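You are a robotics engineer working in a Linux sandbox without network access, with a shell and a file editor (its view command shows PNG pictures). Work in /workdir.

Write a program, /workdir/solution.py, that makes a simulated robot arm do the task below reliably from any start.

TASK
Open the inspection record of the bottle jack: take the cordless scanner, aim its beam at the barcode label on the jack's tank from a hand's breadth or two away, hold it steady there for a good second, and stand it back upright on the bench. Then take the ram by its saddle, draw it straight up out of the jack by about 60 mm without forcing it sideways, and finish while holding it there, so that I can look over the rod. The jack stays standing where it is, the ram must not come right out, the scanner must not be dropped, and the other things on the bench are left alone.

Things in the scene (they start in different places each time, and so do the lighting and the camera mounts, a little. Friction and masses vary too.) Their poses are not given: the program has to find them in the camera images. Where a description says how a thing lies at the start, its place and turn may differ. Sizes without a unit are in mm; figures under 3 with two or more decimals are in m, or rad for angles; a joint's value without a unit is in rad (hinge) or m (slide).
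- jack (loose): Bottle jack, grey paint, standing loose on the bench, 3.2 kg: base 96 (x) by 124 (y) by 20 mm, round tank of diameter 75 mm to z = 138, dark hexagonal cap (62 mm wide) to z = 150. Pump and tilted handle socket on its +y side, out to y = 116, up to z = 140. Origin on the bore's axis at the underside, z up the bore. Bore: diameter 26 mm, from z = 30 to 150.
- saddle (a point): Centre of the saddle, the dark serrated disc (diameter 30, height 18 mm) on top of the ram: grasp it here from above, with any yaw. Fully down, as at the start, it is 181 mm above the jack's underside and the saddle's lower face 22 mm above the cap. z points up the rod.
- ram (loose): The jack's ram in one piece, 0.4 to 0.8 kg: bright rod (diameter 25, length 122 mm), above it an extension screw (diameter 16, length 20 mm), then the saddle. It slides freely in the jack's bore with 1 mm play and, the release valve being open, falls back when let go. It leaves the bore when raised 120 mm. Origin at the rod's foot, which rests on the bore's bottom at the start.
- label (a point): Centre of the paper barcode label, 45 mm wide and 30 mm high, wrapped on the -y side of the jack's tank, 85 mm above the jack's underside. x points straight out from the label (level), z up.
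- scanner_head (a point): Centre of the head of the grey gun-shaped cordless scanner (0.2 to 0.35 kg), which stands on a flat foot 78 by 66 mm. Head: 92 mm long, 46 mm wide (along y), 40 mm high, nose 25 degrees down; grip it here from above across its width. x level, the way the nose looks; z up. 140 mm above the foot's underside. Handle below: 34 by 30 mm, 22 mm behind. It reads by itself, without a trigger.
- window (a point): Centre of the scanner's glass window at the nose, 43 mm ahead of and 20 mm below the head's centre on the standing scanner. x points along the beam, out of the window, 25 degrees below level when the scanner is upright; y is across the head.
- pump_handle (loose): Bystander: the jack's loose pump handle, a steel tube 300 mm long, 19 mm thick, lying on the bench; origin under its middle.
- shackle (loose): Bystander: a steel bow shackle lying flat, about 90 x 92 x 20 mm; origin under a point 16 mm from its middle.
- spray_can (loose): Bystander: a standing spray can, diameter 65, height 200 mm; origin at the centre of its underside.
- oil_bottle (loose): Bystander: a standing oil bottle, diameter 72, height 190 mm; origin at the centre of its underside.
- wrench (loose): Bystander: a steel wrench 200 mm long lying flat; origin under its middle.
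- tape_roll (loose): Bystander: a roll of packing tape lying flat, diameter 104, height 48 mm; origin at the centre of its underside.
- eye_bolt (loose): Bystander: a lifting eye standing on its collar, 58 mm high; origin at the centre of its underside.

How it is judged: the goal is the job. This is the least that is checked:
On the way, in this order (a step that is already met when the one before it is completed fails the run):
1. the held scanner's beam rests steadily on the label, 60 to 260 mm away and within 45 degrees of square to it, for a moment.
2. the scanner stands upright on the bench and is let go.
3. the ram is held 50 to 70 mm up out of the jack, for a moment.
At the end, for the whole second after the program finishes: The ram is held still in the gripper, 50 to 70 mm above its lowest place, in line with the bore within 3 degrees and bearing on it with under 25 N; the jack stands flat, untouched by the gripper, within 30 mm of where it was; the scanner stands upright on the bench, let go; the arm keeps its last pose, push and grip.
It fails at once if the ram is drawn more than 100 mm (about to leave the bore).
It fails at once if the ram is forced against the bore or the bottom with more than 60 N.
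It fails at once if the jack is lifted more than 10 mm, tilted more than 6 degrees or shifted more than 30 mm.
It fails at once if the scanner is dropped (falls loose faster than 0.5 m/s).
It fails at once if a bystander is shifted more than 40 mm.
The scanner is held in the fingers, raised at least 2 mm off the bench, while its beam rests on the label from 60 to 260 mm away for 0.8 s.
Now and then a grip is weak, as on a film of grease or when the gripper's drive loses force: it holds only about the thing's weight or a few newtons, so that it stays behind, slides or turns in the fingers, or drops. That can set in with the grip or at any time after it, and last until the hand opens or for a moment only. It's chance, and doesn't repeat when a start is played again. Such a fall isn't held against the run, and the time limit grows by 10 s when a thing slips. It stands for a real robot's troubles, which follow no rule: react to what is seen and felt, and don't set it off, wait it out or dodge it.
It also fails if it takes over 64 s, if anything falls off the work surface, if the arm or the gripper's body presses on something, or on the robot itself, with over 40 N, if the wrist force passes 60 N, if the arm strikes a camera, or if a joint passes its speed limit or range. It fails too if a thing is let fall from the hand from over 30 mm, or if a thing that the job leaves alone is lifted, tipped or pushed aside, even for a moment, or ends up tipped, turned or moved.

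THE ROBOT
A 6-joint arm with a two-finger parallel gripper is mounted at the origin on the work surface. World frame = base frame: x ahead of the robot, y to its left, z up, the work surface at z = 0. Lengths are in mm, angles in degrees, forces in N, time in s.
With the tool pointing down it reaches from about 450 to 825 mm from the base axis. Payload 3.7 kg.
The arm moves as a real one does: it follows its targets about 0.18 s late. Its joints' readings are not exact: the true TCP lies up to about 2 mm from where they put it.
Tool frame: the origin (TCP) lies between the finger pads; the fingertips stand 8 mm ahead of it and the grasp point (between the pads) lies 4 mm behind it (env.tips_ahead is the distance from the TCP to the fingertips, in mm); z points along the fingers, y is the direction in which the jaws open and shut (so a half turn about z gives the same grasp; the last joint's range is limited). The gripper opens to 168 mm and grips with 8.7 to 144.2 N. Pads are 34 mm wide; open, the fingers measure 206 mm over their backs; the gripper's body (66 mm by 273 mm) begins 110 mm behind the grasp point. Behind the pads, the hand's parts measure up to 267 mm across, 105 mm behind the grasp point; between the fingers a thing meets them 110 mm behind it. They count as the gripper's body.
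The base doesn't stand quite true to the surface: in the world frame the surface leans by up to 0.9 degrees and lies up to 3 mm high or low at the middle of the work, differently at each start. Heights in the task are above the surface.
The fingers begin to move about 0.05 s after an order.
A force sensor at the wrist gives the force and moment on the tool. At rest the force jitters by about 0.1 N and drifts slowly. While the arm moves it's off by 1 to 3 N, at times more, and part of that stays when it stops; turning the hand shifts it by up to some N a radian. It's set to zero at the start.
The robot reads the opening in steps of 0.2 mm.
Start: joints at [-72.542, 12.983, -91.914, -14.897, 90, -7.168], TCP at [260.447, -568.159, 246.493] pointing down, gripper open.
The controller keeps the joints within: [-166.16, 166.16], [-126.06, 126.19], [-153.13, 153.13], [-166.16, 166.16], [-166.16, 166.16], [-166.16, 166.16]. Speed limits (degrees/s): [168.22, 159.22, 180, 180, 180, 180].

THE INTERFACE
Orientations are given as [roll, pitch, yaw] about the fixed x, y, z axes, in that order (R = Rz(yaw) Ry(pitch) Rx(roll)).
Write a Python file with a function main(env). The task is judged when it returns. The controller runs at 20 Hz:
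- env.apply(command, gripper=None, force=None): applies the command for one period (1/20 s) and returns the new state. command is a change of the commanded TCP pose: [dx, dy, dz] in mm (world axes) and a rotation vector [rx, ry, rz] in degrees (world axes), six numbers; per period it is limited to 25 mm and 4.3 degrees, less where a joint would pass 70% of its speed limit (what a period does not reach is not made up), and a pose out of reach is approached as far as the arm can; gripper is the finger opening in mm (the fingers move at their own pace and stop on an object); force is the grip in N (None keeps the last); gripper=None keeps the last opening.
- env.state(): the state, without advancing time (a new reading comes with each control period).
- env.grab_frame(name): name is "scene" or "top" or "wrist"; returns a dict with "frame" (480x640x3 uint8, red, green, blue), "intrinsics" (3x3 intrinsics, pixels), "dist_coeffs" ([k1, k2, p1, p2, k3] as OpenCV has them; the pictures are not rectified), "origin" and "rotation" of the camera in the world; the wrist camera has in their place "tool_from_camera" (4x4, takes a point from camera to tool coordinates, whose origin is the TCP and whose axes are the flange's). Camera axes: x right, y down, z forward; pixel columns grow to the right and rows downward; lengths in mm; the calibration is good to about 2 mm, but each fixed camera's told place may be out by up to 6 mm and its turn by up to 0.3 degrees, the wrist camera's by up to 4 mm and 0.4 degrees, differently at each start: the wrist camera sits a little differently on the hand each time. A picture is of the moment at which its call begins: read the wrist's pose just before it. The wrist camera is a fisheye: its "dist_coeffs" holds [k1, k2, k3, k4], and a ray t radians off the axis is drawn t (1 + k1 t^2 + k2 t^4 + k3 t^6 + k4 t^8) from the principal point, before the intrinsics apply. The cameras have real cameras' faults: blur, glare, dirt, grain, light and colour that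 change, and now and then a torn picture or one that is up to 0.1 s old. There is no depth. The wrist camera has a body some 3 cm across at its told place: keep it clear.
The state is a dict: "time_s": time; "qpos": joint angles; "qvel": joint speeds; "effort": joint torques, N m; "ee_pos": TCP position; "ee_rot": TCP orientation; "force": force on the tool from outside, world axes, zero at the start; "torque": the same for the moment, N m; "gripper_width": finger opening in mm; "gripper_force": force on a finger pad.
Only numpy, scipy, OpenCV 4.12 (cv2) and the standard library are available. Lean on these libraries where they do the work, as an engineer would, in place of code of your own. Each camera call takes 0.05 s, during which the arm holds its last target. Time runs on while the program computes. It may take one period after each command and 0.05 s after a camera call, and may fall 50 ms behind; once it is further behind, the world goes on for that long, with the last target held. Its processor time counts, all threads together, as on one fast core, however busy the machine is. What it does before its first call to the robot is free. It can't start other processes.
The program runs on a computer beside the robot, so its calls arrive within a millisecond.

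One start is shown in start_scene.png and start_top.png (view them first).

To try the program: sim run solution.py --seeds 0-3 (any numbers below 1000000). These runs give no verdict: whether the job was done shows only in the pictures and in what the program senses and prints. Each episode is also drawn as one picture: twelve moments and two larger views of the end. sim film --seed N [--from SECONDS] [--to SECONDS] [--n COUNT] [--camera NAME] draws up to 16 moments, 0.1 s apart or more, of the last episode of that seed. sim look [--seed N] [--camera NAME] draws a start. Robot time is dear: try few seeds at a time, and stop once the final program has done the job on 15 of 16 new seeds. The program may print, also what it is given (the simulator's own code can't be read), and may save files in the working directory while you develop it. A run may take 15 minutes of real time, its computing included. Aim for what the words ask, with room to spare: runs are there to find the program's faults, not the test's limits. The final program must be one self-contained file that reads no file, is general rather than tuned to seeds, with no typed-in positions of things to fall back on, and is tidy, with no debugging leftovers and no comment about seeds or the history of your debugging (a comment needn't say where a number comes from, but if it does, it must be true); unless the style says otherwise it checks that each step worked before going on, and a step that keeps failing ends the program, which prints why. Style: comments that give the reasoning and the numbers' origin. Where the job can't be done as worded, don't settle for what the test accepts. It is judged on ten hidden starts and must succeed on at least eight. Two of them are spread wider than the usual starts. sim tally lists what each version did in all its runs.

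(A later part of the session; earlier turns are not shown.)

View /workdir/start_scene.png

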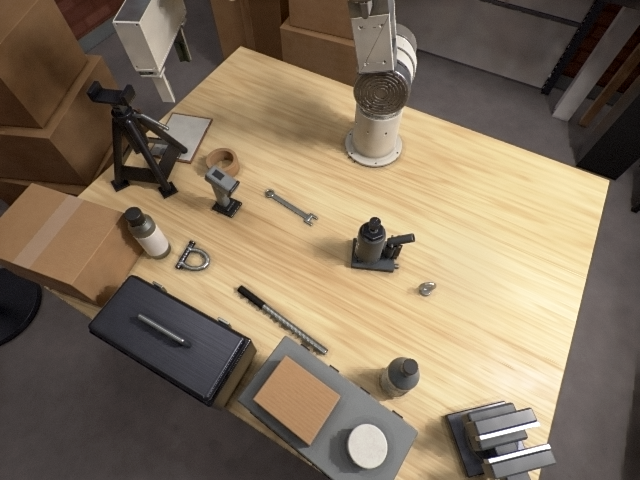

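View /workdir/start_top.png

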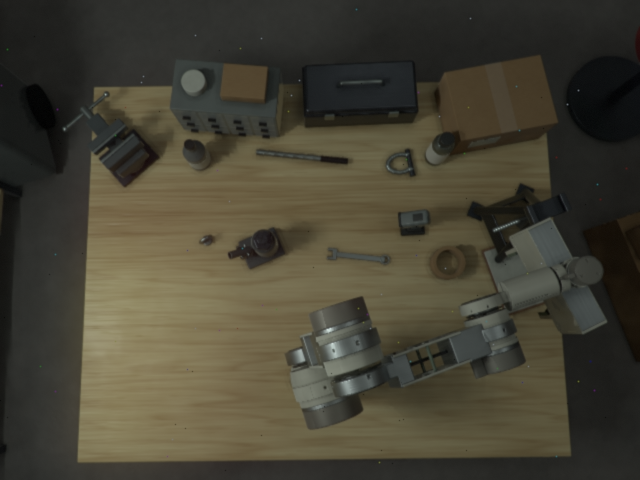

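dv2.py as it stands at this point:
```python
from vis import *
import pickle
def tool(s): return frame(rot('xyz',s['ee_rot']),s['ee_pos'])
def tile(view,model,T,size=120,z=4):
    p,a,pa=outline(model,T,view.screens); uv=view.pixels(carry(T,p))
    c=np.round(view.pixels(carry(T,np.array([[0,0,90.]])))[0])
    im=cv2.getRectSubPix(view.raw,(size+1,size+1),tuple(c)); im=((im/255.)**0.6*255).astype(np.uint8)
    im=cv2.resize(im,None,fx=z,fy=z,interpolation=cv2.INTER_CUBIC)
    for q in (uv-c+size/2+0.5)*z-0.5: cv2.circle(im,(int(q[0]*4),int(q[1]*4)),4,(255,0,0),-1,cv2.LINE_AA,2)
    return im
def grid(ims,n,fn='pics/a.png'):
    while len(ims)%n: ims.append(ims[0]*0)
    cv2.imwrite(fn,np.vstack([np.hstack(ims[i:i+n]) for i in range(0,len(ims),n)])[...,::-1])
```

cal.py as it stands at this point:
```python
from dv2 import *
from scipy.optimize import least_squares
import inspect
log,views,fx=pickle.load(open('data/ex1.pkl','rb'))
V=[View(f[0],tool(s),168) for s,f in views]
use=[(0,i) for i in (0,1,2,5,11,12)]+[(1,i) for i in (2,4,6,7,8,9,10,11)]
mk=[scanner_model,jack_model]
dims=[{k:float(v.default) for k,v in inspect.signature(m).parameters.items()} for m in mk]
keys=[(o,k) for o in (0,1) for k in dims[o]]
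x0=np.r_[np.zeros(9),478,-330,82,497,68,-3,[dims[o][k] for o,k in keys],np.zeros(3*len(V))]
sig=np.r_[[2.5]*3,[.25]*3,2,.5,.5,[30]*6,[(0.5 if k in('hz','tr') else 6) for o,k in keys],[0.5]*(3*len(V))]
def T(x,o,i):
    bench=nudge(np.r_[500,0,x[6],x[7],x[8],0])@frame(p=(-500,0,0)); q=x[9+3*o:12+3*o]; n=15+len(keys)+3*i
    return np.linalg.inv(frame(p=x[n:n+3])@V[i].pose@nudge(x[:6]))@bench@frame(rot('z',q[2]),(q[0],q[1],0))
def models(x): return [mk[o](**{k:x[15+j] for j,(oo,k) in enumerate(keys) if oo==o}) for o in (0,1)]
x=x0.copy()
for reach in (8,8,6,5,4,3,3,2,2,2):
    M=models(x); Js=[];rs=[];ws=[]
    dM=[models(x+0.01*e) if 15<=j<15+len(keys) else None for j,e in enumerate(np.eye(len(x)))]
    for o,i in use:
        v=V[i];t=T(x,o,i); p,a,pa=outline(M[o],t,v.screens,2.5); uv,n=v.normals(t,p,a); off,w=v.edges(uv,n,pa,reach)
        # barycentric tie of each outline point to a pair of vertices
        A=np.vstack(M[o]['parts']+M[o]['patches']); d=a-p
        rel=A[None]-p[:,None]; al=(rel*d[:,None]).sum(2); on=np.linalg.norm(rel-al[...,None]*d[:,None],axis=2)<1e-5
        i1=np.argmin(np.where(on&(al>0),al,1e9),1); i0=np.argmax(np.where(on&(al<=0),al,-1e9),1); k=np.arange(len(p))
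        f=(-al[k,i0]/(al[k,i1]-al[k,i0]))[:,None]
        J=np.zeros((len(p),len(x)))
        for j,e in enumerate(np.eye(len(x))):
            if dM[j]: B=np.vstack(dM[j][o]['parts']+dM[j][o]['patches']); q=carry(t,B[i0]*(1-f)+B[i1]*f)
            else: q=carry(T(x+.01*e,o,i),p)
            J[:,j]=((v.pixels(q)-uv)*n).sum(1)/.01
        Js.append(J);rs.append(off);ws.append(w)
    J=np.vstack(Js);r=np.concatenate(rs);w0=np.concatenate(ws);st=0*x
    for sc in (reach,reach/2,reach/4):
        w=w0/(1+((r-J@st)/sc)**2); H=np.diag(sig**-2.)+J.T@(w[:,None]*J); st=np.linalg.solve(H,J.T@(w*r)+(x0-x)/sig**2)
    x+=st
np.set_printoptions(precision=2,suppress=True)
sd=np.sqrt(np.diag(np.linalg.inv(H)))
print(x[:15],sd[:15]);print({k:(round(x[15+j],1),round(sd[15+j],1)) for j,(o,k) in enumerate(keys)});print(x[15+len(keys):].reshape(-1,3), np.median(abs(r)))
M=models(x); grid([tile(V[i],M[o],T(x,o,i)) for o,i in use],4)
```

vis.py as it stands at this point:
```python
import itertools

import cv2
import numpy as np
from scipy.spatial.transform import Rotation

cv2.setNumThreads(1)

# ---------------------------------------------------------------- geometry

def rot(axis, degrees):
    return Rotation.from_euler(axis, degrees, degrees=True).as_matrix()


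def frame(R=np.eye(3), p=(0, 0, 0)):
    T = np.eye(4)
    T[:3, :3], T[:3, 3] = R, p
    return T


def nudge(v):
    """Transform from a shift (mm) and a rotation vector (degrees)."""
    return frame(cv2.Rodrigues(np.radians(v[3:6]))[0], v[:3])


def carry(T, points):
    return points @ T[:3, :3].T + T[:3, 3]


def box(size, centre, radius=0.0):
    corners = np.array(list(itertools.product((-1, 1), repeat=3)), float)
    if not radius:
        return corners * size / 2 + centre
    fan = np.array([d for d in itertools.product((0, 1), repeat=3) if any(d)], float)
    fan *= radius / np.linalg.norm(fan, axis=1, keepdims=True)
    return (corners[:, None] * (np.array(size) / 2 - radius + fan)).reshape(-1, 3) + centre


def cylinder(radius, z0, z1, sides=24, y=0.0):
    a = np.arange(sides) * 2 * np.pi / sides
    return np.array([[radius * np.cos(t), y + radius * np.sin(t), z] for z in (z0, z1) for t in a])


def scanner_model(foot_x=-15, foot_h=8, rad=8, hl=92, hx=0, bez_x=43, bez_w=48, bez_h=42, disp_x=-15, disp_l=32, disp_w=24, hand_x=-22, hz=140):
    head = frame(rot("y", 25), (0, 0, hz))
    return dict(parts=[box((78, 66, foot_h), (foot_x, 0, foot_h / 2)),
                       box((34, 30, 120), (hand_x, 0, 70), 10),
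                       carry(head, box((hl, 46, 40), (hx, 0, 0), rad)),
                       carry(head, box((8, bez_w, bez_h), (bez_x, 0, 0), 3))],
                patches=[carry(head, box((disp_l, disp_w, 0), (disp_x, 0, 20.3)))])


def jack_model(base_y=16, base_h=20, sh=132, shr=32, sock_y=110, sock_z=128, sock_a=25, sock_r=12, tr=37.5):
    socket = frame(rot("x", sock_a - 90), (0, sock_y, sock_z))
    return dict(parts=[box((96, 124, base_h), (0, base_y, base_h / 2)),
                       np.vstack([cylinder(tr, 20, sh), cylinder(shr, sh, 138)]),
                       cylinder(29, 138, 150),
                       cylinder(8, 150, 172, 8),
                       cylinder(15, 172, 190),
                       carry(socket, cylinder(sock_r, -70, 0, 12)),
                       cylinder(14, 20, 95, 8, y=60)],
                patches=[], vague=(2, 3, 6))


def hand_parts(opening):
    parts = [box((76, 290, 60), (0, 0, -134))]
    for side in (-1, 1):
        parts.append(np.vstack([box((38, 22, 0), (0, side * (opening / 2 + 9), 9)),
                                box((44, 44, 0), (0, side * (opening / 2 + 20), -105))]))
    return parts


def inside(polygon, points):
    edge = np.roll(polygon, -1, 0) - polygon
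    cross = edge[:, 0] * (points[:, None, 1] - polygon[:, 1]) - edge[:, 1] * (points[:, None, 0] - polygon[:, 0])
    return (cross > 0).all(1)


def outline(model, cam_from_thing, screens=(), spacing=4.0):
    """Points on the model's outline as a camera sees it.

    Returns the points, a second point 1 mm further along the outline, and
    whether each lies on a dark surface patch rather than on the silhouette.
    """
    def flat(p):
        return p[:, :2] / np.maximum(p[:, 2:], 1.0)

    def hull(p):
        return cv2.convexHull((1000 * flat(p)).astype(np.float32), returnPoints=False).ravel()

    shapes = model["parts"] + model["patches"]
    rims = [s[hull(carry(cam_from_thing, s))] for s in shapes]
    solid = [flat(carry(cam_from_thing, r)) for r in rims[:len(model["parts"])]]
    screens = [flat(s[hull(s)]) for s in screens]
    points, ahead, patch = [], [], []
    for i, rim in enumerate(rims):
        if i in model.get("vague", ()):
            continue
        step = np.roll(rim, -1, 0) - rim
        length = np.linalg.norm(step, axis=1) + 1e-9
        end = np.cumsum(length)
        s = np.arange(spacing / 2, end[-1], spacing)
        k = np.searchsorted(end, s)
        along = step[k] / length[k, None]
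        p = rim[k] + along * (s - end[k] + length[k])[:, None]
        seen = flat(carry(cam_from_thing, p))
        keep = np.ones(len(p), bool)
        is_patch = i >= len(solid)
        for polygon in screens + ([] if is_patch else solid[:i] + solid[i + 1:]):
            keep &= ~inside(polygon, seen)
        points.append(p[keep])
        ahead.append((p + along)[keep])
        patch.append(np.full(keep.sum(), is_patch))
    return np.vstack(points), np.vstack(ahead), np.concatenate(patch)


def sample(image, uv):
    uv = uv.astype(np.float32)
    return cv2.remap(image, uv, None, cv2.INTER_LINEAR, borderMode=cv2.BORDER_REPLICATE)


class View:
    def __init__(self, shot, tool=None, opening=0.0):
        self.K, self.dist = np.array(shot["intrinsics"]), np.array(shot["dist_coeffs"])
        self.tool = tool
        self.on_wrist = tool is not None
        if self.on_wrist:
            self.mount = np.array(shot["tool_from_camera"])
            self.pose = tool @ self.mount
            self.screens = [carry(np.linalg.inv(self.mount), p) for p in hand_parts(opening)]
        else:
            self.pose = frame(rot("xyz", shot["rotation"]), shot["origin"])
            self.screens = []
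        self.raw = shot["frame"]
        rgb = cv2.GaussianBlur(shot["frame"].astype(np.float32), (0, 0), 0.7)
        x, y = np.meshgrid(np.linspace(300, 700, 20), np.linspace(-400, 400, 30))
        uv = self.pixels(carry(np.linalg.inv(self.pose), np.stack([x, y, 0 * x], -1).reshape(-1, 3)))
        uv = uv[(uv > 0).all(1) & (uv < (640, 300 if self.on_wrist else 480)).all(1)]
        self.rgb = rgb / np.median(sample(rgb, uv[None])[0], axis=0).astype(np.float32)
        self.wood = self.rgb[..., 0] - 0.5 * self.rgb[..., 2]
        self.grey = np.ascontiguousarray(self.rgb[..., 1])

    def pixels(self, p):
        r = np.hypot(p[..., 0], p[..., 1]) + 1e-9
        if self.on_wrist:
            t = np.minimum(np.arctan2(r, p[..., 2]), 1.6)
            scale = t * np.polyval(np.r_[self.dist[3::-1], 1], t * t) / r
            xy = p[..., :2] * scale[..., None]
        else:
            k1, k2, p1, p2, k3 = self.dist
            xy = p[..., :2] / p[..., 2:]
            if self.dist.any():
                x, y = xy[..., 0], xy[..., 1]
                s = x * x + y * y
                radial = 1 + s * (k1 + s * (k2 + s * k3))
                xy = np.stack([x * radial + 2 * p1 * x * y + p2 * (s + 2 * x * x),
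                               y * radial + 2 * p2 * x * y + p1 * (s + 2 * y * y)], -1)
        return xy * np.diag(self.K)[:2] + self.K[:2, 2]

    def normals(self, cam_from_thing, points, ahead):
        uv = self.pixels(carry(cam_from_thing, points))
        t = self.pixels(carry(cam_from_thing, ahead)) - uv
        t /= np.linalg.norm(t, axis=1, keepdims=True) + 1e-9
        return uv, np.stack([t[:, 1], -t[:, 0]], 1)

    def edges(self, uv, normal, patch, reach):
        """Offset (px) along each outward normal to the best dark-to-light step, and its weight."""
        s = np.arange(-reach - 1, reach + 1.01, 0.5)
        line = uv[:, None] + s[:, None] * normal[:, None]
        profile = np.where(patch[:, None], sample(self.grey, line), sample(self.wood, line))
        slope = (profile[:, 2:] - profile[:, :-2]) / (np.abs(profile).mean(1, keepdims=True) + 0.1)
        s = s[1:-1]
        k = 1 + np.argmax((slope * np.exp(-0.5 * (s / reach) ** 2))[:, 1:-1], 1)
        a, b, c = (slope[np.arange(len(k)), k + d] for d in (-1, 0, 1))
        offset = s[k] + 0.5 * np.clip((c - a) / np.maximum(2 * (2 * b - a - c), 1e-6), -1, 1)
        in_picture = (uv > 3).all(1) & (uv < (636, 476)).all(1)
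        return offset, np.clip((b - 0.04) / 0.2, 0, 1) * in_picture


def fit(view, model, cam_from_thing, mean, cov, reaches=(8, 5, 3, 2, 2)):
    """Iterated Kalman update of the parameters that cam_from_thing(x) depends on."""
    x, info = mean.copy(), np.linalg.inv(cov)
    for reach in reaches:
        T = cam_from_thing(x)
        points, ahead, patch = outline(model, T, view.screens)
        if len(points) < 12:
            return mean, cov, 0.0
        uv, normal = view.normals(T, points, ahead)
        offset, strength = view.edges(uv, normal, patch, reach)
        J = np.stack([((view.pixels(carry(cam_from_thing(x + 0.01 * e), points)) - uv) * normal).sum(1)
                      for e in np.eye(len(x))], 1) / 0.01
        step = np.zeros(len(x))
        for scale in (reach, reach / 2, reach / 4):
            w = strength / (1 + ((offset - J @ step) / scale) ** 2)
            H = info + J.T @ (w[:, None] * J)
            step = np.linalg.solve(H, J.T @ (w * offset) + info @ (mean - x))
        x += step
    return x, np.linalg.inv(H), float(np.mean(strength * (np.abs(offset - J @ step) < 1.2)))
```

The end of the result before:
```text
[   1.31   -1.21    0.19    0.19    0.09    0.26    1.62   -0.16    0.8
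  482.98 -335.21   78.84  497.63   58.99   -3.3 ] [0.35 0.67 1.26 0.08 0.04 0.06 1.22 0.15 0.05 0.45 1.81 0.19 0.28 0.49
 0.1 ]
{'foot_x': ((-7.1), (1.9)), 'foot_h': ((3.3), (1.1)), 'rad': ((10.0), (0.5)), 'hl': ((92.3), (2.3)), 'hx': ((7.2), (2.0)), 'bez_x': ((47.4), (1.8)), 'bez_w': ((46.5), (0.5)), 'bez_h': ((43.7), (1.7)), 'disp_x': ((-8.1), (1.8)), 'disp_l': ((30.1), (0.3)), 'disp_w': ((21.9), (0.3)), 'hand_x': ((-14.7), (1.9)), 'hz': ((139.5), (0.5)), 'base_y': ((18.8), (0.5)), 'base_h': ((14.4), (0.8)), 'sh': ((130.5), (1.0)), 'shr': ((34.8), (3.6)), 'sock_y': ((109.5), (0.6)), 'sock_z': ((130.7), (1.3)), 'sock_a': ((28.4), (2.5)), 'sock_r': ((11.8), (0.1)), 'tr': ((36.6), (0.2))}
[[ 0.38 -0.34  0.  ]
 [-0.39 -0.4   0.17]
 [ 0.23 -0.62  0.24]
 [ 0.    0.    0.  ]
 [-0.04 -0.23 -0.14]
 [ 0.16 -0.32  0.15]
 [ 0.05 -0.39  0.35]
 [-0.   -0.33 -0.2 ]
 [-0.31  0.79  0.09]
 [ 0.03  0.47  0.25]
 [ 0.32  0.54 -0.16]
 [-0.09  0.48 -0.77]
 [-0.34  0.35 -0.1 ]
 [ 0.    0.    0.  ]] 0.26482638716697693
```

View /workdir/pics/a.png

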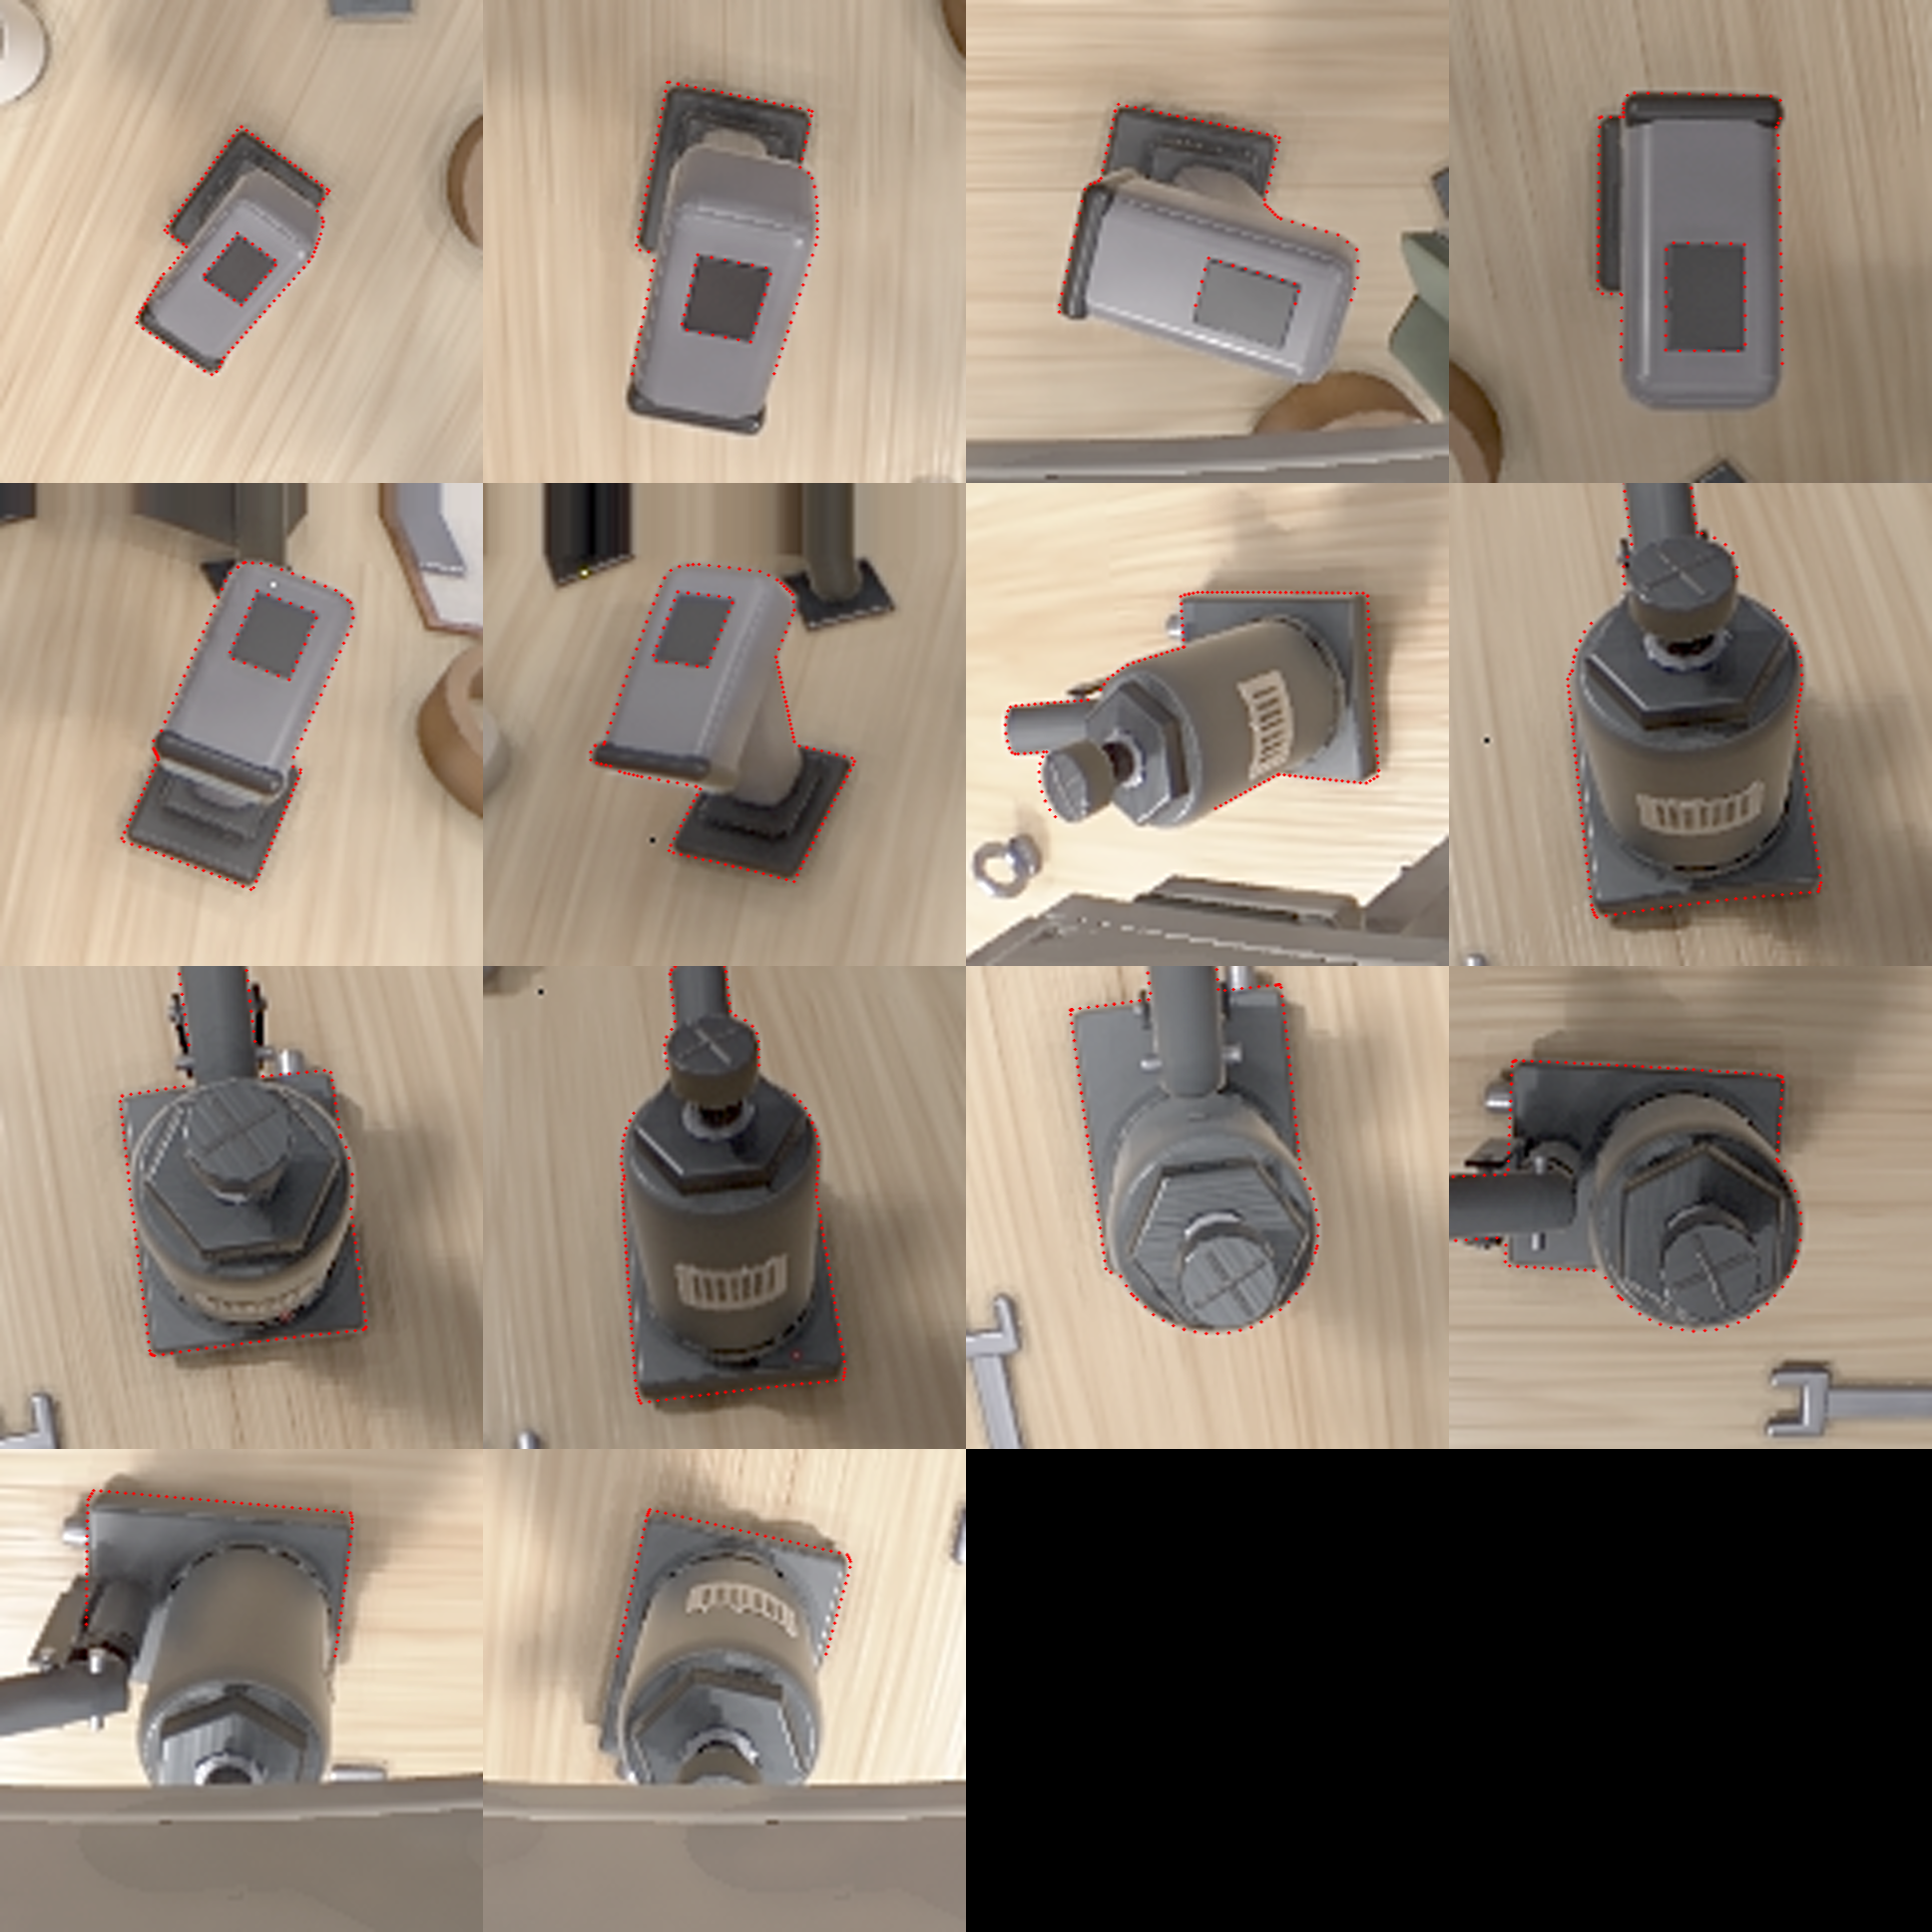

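```bash
cd /workdir; sed -i 's/box((76, 290, 60), (0, 0, -134))/box((70, 290, 60), (0, 0, -144))/' vis.py
sed -i "s/0.5 if k in('hz','tr')/0.1 if k in('hz','tr','hx','hl')/; s/478,-330,82/483,-330,79/" cal.py; python3 cal.py | sed 's/np.float64//g' | head -3
python3 - <<'E'
from dv2 import *
log,views,fx=pickle.load(open('data/ex1.pkl','rb'))
V=[View(f[0],tool(s),168) for s,f in views]
from scipy.optimize import least_squares
sc=View(fx['scene']);tp=View(fx['top'])
ims=[cv2.resize(((v.raw[y:y+200,x:x+200]/255.)**.5*255).astype(np.uint8),None,fx=4,fy=4,interpolation=2) for v,x,y in((V[0],260,0),(sc,40,50),(V[2],440,140),(tp,420,120))]
grid(ims,2,'pics/b.png')
E
```

View /workdir/pics/b.png

```text
[   1.26   -0.62   -0.51    0.26    0.11    0.24    1.22    0.18    0.75
  484.28 -328.43   78.88  497.77   59.93   -3.29] [0.34 0.63 1.24 0.07 0.04 0.06 1.21 0.11 0.05 0.28 0.4  0.17 0.28 0.39
 0.1 ]
```

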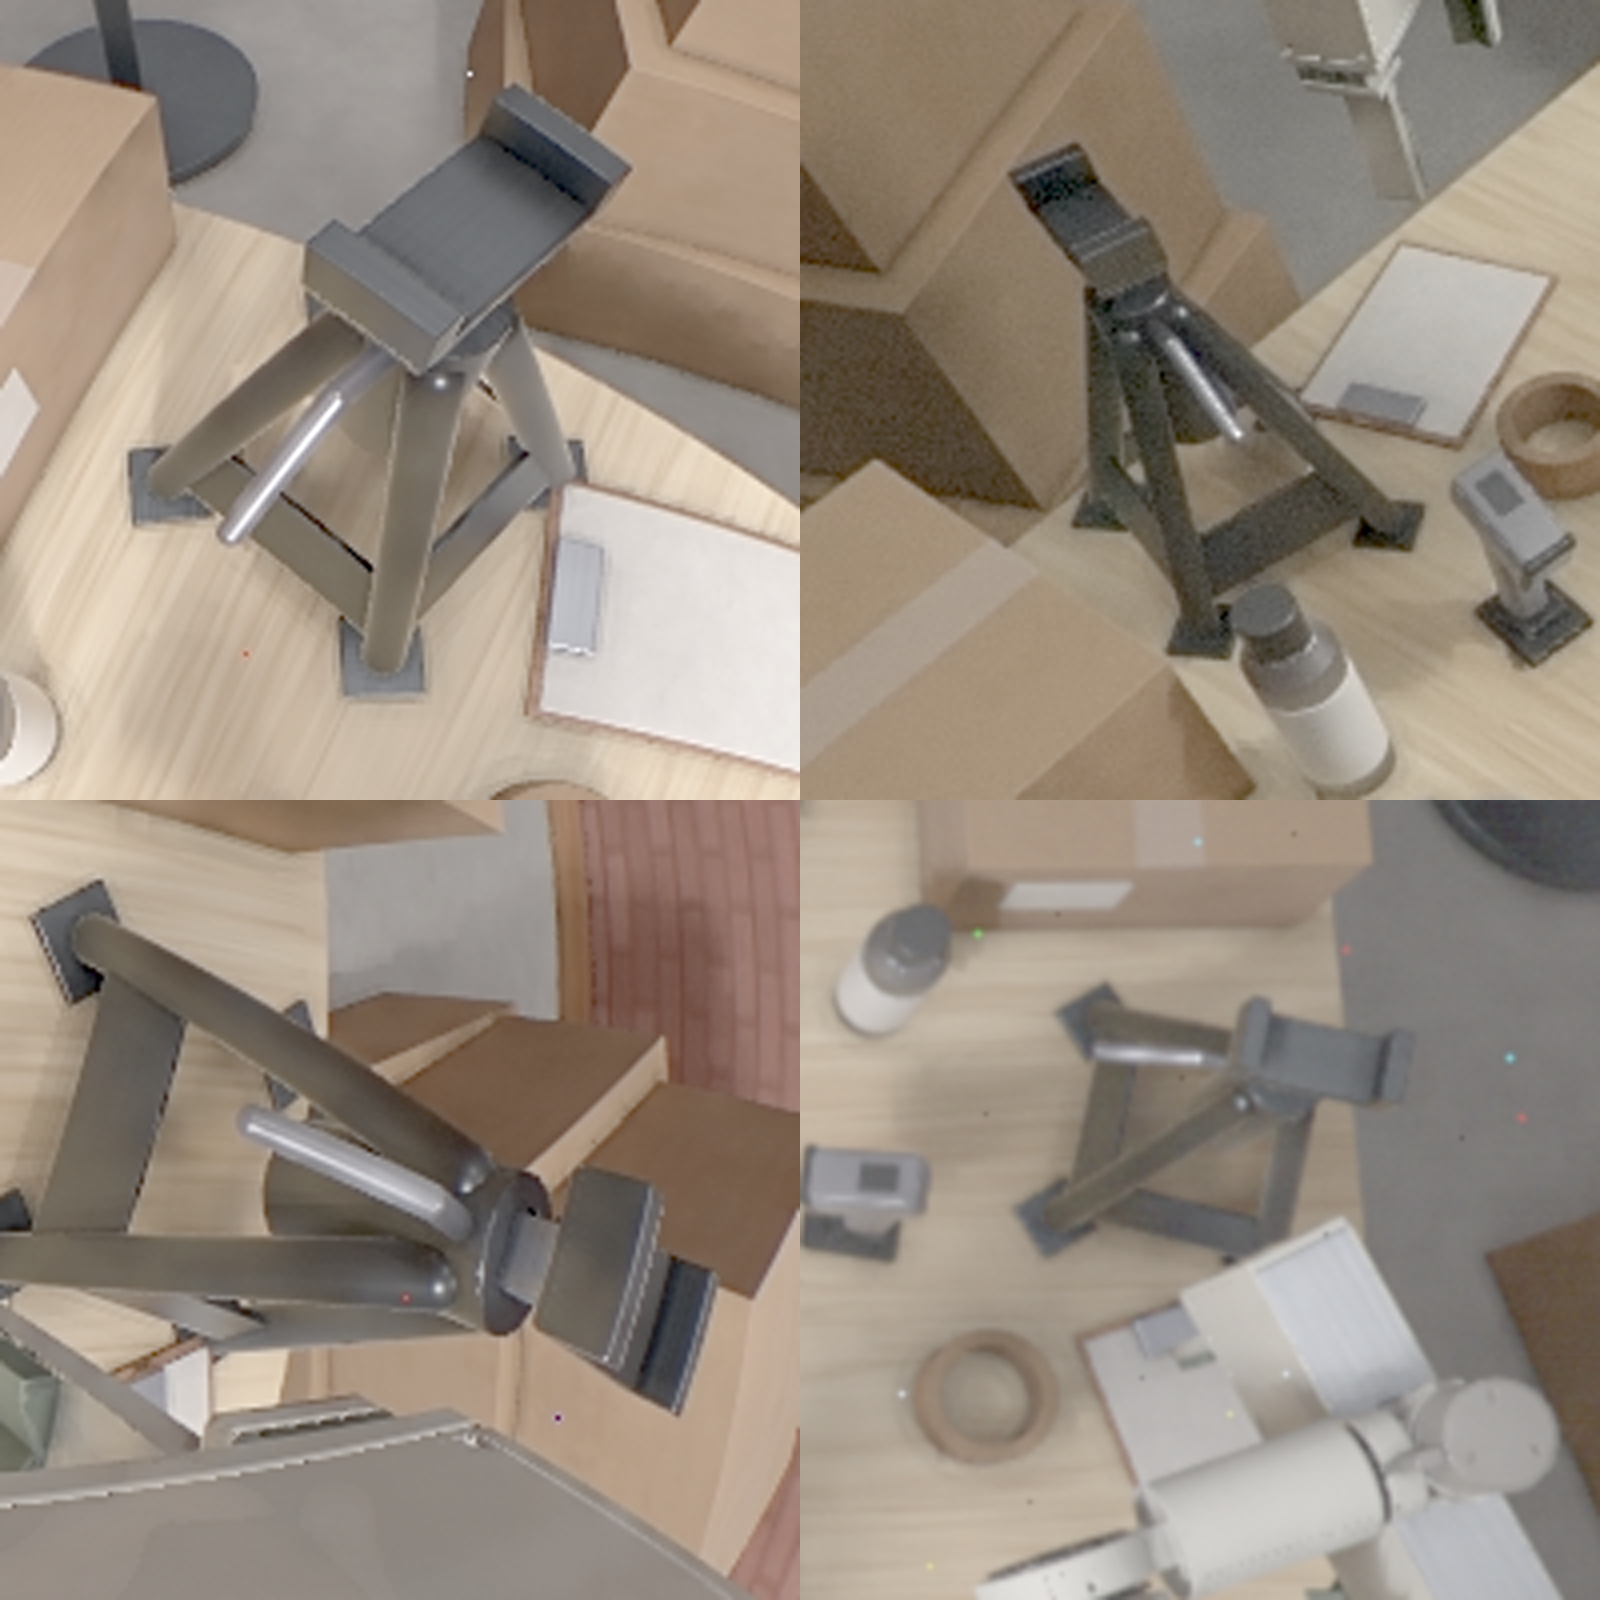

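```bash
cd /workdir; python3 cal.py | sed 's/np.float64//g' | sed -n 4p
python3 - <<'E'
from dv2 import *
log,views,fx=pickle.load(open('data/ex1.pkl','rb'))
V=[View(f[0],tool(s),168) for s,f in views]
from scipy.optimize import least_squares
sc=View(fx['scene']);tp=View(fx['top'])
def tri(obs):
    r=least_squares(lambda p:np.concatenate([v.pixels(carry(np.linalg.inv(v.pose),p[None]))[0]-(np.array(o)+np.array(u)/4) for v,o,u in obs]),[500,-550,300.]);print(r.x.round(),abs(r.fun).max().round(1))
tri([(V[0],(260,0),(375,295)),(sc,(40,50),(315,245)),(V[2],(440,140),(635,475))])
tri([(V[0],(260,0),(230,535)),(sc,(40,50),(440,437)),(V[2],(440,140),(250,320))])
E
```

```text
{'foot_x': ((-14.5), (0.4)), 'foot_h': ((6.0), (0.9)), 'rad': ((10.4), (0.4)), 'hl': ((92.0), (0.1)), 'hx': ((0.0), (0.1)), 'bez_x': ((41.0), (0.4)), 'bez_w': ((46.7), (0.4)), 'bez_h': ((40.8), (1.2)), 'disp_x': ((-14.8), (0.3)), 'disp_l': ((30.1), (0.3)), 'disp_w': ((21.8), (0.3)), 'hand_x': ((-21.1), (0.9)), 'hz': ((140.0), (0.1)), 'base_y': ((17.8), (0.4)), 'base_h': ((15.4), (0.8)), 'sh': ((126.3), (1.1)), 'shr': ((34.4), (0.3)), 'sock_y': ((108.8), (0.5)), 'sock_z': ((132.0), (0.9)), 'sock_a': ((32.5), (1.3)), 'sock_r': ((11.8), (0.1)), 'tr': ((37.4), (0.1))}
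[ 551. -549.  324.] 1.5
[ 568. -486.  199.] 1.2
```

```bash
cd /workdir; python3 - <<'E'
s=open('vis.py').read()
a=s.index('def scanner_model');b=s.index('def hand_parts')
s=s[:a]+'''HEAD = frame(rot("y", 25), (0, 0, 140))
SCANNER = dict(
    parts=[box((78, 66, 6), (-14.5, 0, 3)),
           box((34, 30, 120), (-22, 0, 70), 10),
           carry(HEAD, box((92, 46, 40), (0, 0, 0), 10)),
           carry(HEAD, box((8, 47, 41), (41, 0, 0), 3))],
    patches=[carry(HEAD, box((30, 22, 0), (-15, 0, 20.3)))], vague=())
JACK = dict(
    parts=[box((96, 124, 16), (0, 18, 8)),
           np.vstack([cylinder(37.5, 20, 126), cylinder(34.5, 126, 138)]),
           cylinder(15, 172, 190),
           carry(frame(rot("x", -57.5), (0, 109, 132)), cylinder(12, -70, 0, 12)),
           cylinder(29, 138, 150), cylinder(8, 150, 172, 8), cylinder(16, 20, 95, 8, y=62)],
    patches=[], vague=(4, 5, 6))


'''+s[b:]
s+='''

def standing(x, y, yaw):
    c, s = np.cos(np.radians(yaw)), np.sin(np.radians(yaw))
    return np.array([[c, -s, 0, x], [s, c, 0, y], [0, 0, 1, 0], [0, 0, 0, 1.0]])


GRID = np.stack(np.meshgrid(np.arange(150, 850, 5.0), np.arange(-650, 650, 5.0), indexing="ij"), -1)


def level(view, image, z):
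    points = np.dstack([GRID, np.full(GRID.shape[:2], z)])
    return sample(image, view.pixels(carry(np.linalg.inv(view.pose), points)))


def upright_things(views, count=10):
    columns = []
    for view in views:
        smooth = cv2.GaussianBlur(view.wood, (0, 0), 1.5)
        around = cv2.morphologyEx(smooth, cv2.MORPH_CLOSE, np.ones((51, 51), np.uint8))
        dark = np.clip((around - smooth) / (around + 0.15), 0, 1)
        columns.append(np.mean([level(view, dark, z) for z in (5, 15, 60, 110, 135, 150)], 0))
    score = cv2.GaussianBlur(np.minimum(*columns), (0, 0), 2)
    peaks = (score == cv2.dilate(score, np.ones((13, 13), np.uint8))) & (np.linalg.norm(GRID, axis=2) > 250)
    return GRID[peaks][np.argsort(-score[peaks])[:count]]


def search(views, model, spots):
    shifts = np.array(list(itertools.product(np.arange(-30, 31, 5.0), np.arange(-30, 31, 5.0), [0])))
    slopes = []
    for view in views:
        smooth = cv2.GaussianBlur(view.wood, (0, 0), 1.2)
        g = np.dstack([cv2.Sobel(smooth, -1, 1, 0), cv2.Sobel(smooth, -1, 0, 1)]) / 8
        slopes.append(g / (np.linalg.norm(g, axis=2, keepdims=True) + 0.02))
    found = []
    for spot, yaw in itertools.product(spots, range(0, 360, 20)):
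        score = 0
        for view, slope in zip(views, slopes):
            to_camera = np.linalg.inv(view.pose)
            T = to_camera @ standing(*spot, yaw)
            points, ahead, patch = outline(model, T, spacing=10)
            uv, normal = view.normals(T, points[~patch], ahead[~patch])
            middle = view.pixels(carry(to_camera, shifts + (*spot, 70)))
            moved = uv + (middle - middle[len(shifts) // 2])[:, None]
            score = score + (sample(slope, moved) * normal).sum(2).mean(1) / len(views)
        found.append((score.max(), *(spot + shifts[score.argmax(), :2]), yaw))
    return np.array(sorted(found, reverse=True))
'''
open('vis.py','w').write(s)
E
cat > t1.py <<'E'
from dv2 import *
import glob,time
np.set_printoptions(precision=2,suppress=True,linewidth=200)
ims=[]
for f in sorted(glob.glob('data/s0_*')):
    d=pickle.load(open(f,'rb'));t=time.process_time()
    V=[View(d[n][0]) for n in('scene','top')]; sp=upright_things(V)
    for M in (SCANNER,JACK):
        r=search(V,M,sp); b=r[0]; far=r[np.hypot(*(r[:,1:3]-b[1:3]).T)>50][0]; ya=r[abs((r[:,3]-b[3]+180)%360-180)>50][0]
        print(b,'rank',np.argmin(np.hypot(*(sp-b[1:3]).T)),np.hypot(*(sp-b[1:3]).T).min().round(),'other',far,'yaw',ya)
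        ims+=[tile(v,M,np.linalg.inv(v.pose)@standing(*b[1:]),74,3) for v in V]
    print(time.process_time()-t)
grid(ims,8)
E
OMP_NUM_THREADS=1 python3 t1.py
```

View /workdir/pics/a.png

```text
[   0.66  460.   -325.     60.  ] rank 2 7.0 other [  0.44 660.   400.   280.  ] yaw [   0.46  450.   -340.    240.  ]
[  0.61 465.    85.     0.  ] rank 0 16.0 other [  0.4 655.  410.  180. ] yaw [  0.45 465.   120.   180.  ]
1.527362565
[   0.57  440.   -415.    100.  ] rank 1 11.0 other [  0.42 660.   345.   240.  ] yaw [  0.42 660.   345.   240.  ]
[  0.66 455.    55.    20.  ] rank 0 7.0 other [  0.33 660.   360.   140.  ] yaw [  0.4 445.   80.  200. ]
2.044909467
[   0.62  605.   -215.    100.  ] rank 1 10.0 other [  0.4 440.   50.  220. ] yaw [   0.43  605.   -240.    280.  ]
[  0.65 445.    70.    40.  ] rank 0 0.0 other [  0.35 720.   590.    40.  ] yaw [  0.41 420.    95.   220.  ]
1.914641241
[   0.69  440.   -175.     60.  ] rank 1 0.0 other [  0.41 695.   380.   260.  ] yaw [   0.48  425.   -195.    240.  ]
[  0.6 520.  195.    0. ] rank 0 27.0 other [  0.35 720.   585.    40.  ] yaw [  0.38 525.   230.   180.  ]
1.7526903520000001
[   0.64  495.   -230.     80.  ] rank 3 5.0 other [  0.41 665.   425.   240.  ] yaw [   0.49  490.   -250.    260.  ]
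[  0.7 555.   65.    0. ] rank 0 5.0 other [  0.36 675.   435.   200.  ] yaw [  0.43 555.    95.   180.  ]
1.8079898490000001
[   0.65  595.   -275.     80.  ] rank 2 5.0 other [  0.45 680.   395.     0.  ] yaw [   0.46  595.   -300.    260.  ]
[  0.6 480.  135.    0. ] rank 0 11.0 other [  0.36 665.   630.   220.  ] yaw [  0.42 475.   170.   180.  ]
1.800373906999999
[   0.7  475.  -230.   120. ] rank 1 14.0 other [  0.45 675.   410.   300.  ] yaw [   0.46  470.   -250.    220.  ]
[  0.6 440.   75.    0. ] rank 0 18.0 other [  0.38 720.   580.    40.  ] yaw [  0.37 450.   115.   180.  ]
1.6996645739999998
[   0.65  630.   -300.     80.  ] rank 1 10.0 other [  0.42 510.   190.   180.  ] yaw [   0.43  625.   -325.    260.  ]
[  0.69 525.   200.     0.  ] rank 0 7.0 other [  0.33 660.   620.   240.  ] yaw [  0.44 525.   235.   180.  ]
1.9663557839999992
[   0.65  360.   -245.     80.  ] rank 8 16.0 other [  0.41 605.   315.   220.  ] yaw [   0.45  360.   -270.    260.  ]
[  0.58 455.   165.    40.  ] rank 0 5.0 other [   0.31  350.   -255.    340.  ] yaw [  0.4 430.  190.  220. ]
1.5169539199999988
[   0.63  335.   -350.     60.  ] rank 3 10.0 other [  0.39 535.    95.   220.  ] yaw [   0.46  320.   -370.    240.  ]
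[  0.59 545.   120.    40.  ] rank 0 7.0 other [  0.36 720.   585.    40.  ] yaw [  0.39 520.   145.   220.  ]
1.4897914290000003
[   0.65  480.   -325.     80.  ] rank 2 7.0 other [   0.39  650.   -360.    140.  ] yaw [   0.46  480.   -345.    260.  ]
[  0.68 500.    65.     0.  ] rank 0 7.0 other [  0.3 705.  345.  260. ] yaw [  0.44 500.   100.   180.  ]
1.4896840850000004
[   0.66  520.   -355.    100.  ] rank 0 16.0 other [  0.38 520.   120.    80.  ] yaw [   0.47  525.   -375.    260.  ]
[  0.52 515.   110.     0.  ] rank 1 18.0 other [   0.38  520.   -360.      0.  ] yaw [  0.38 520.   140.   160.  ]
1.387148927000002
```

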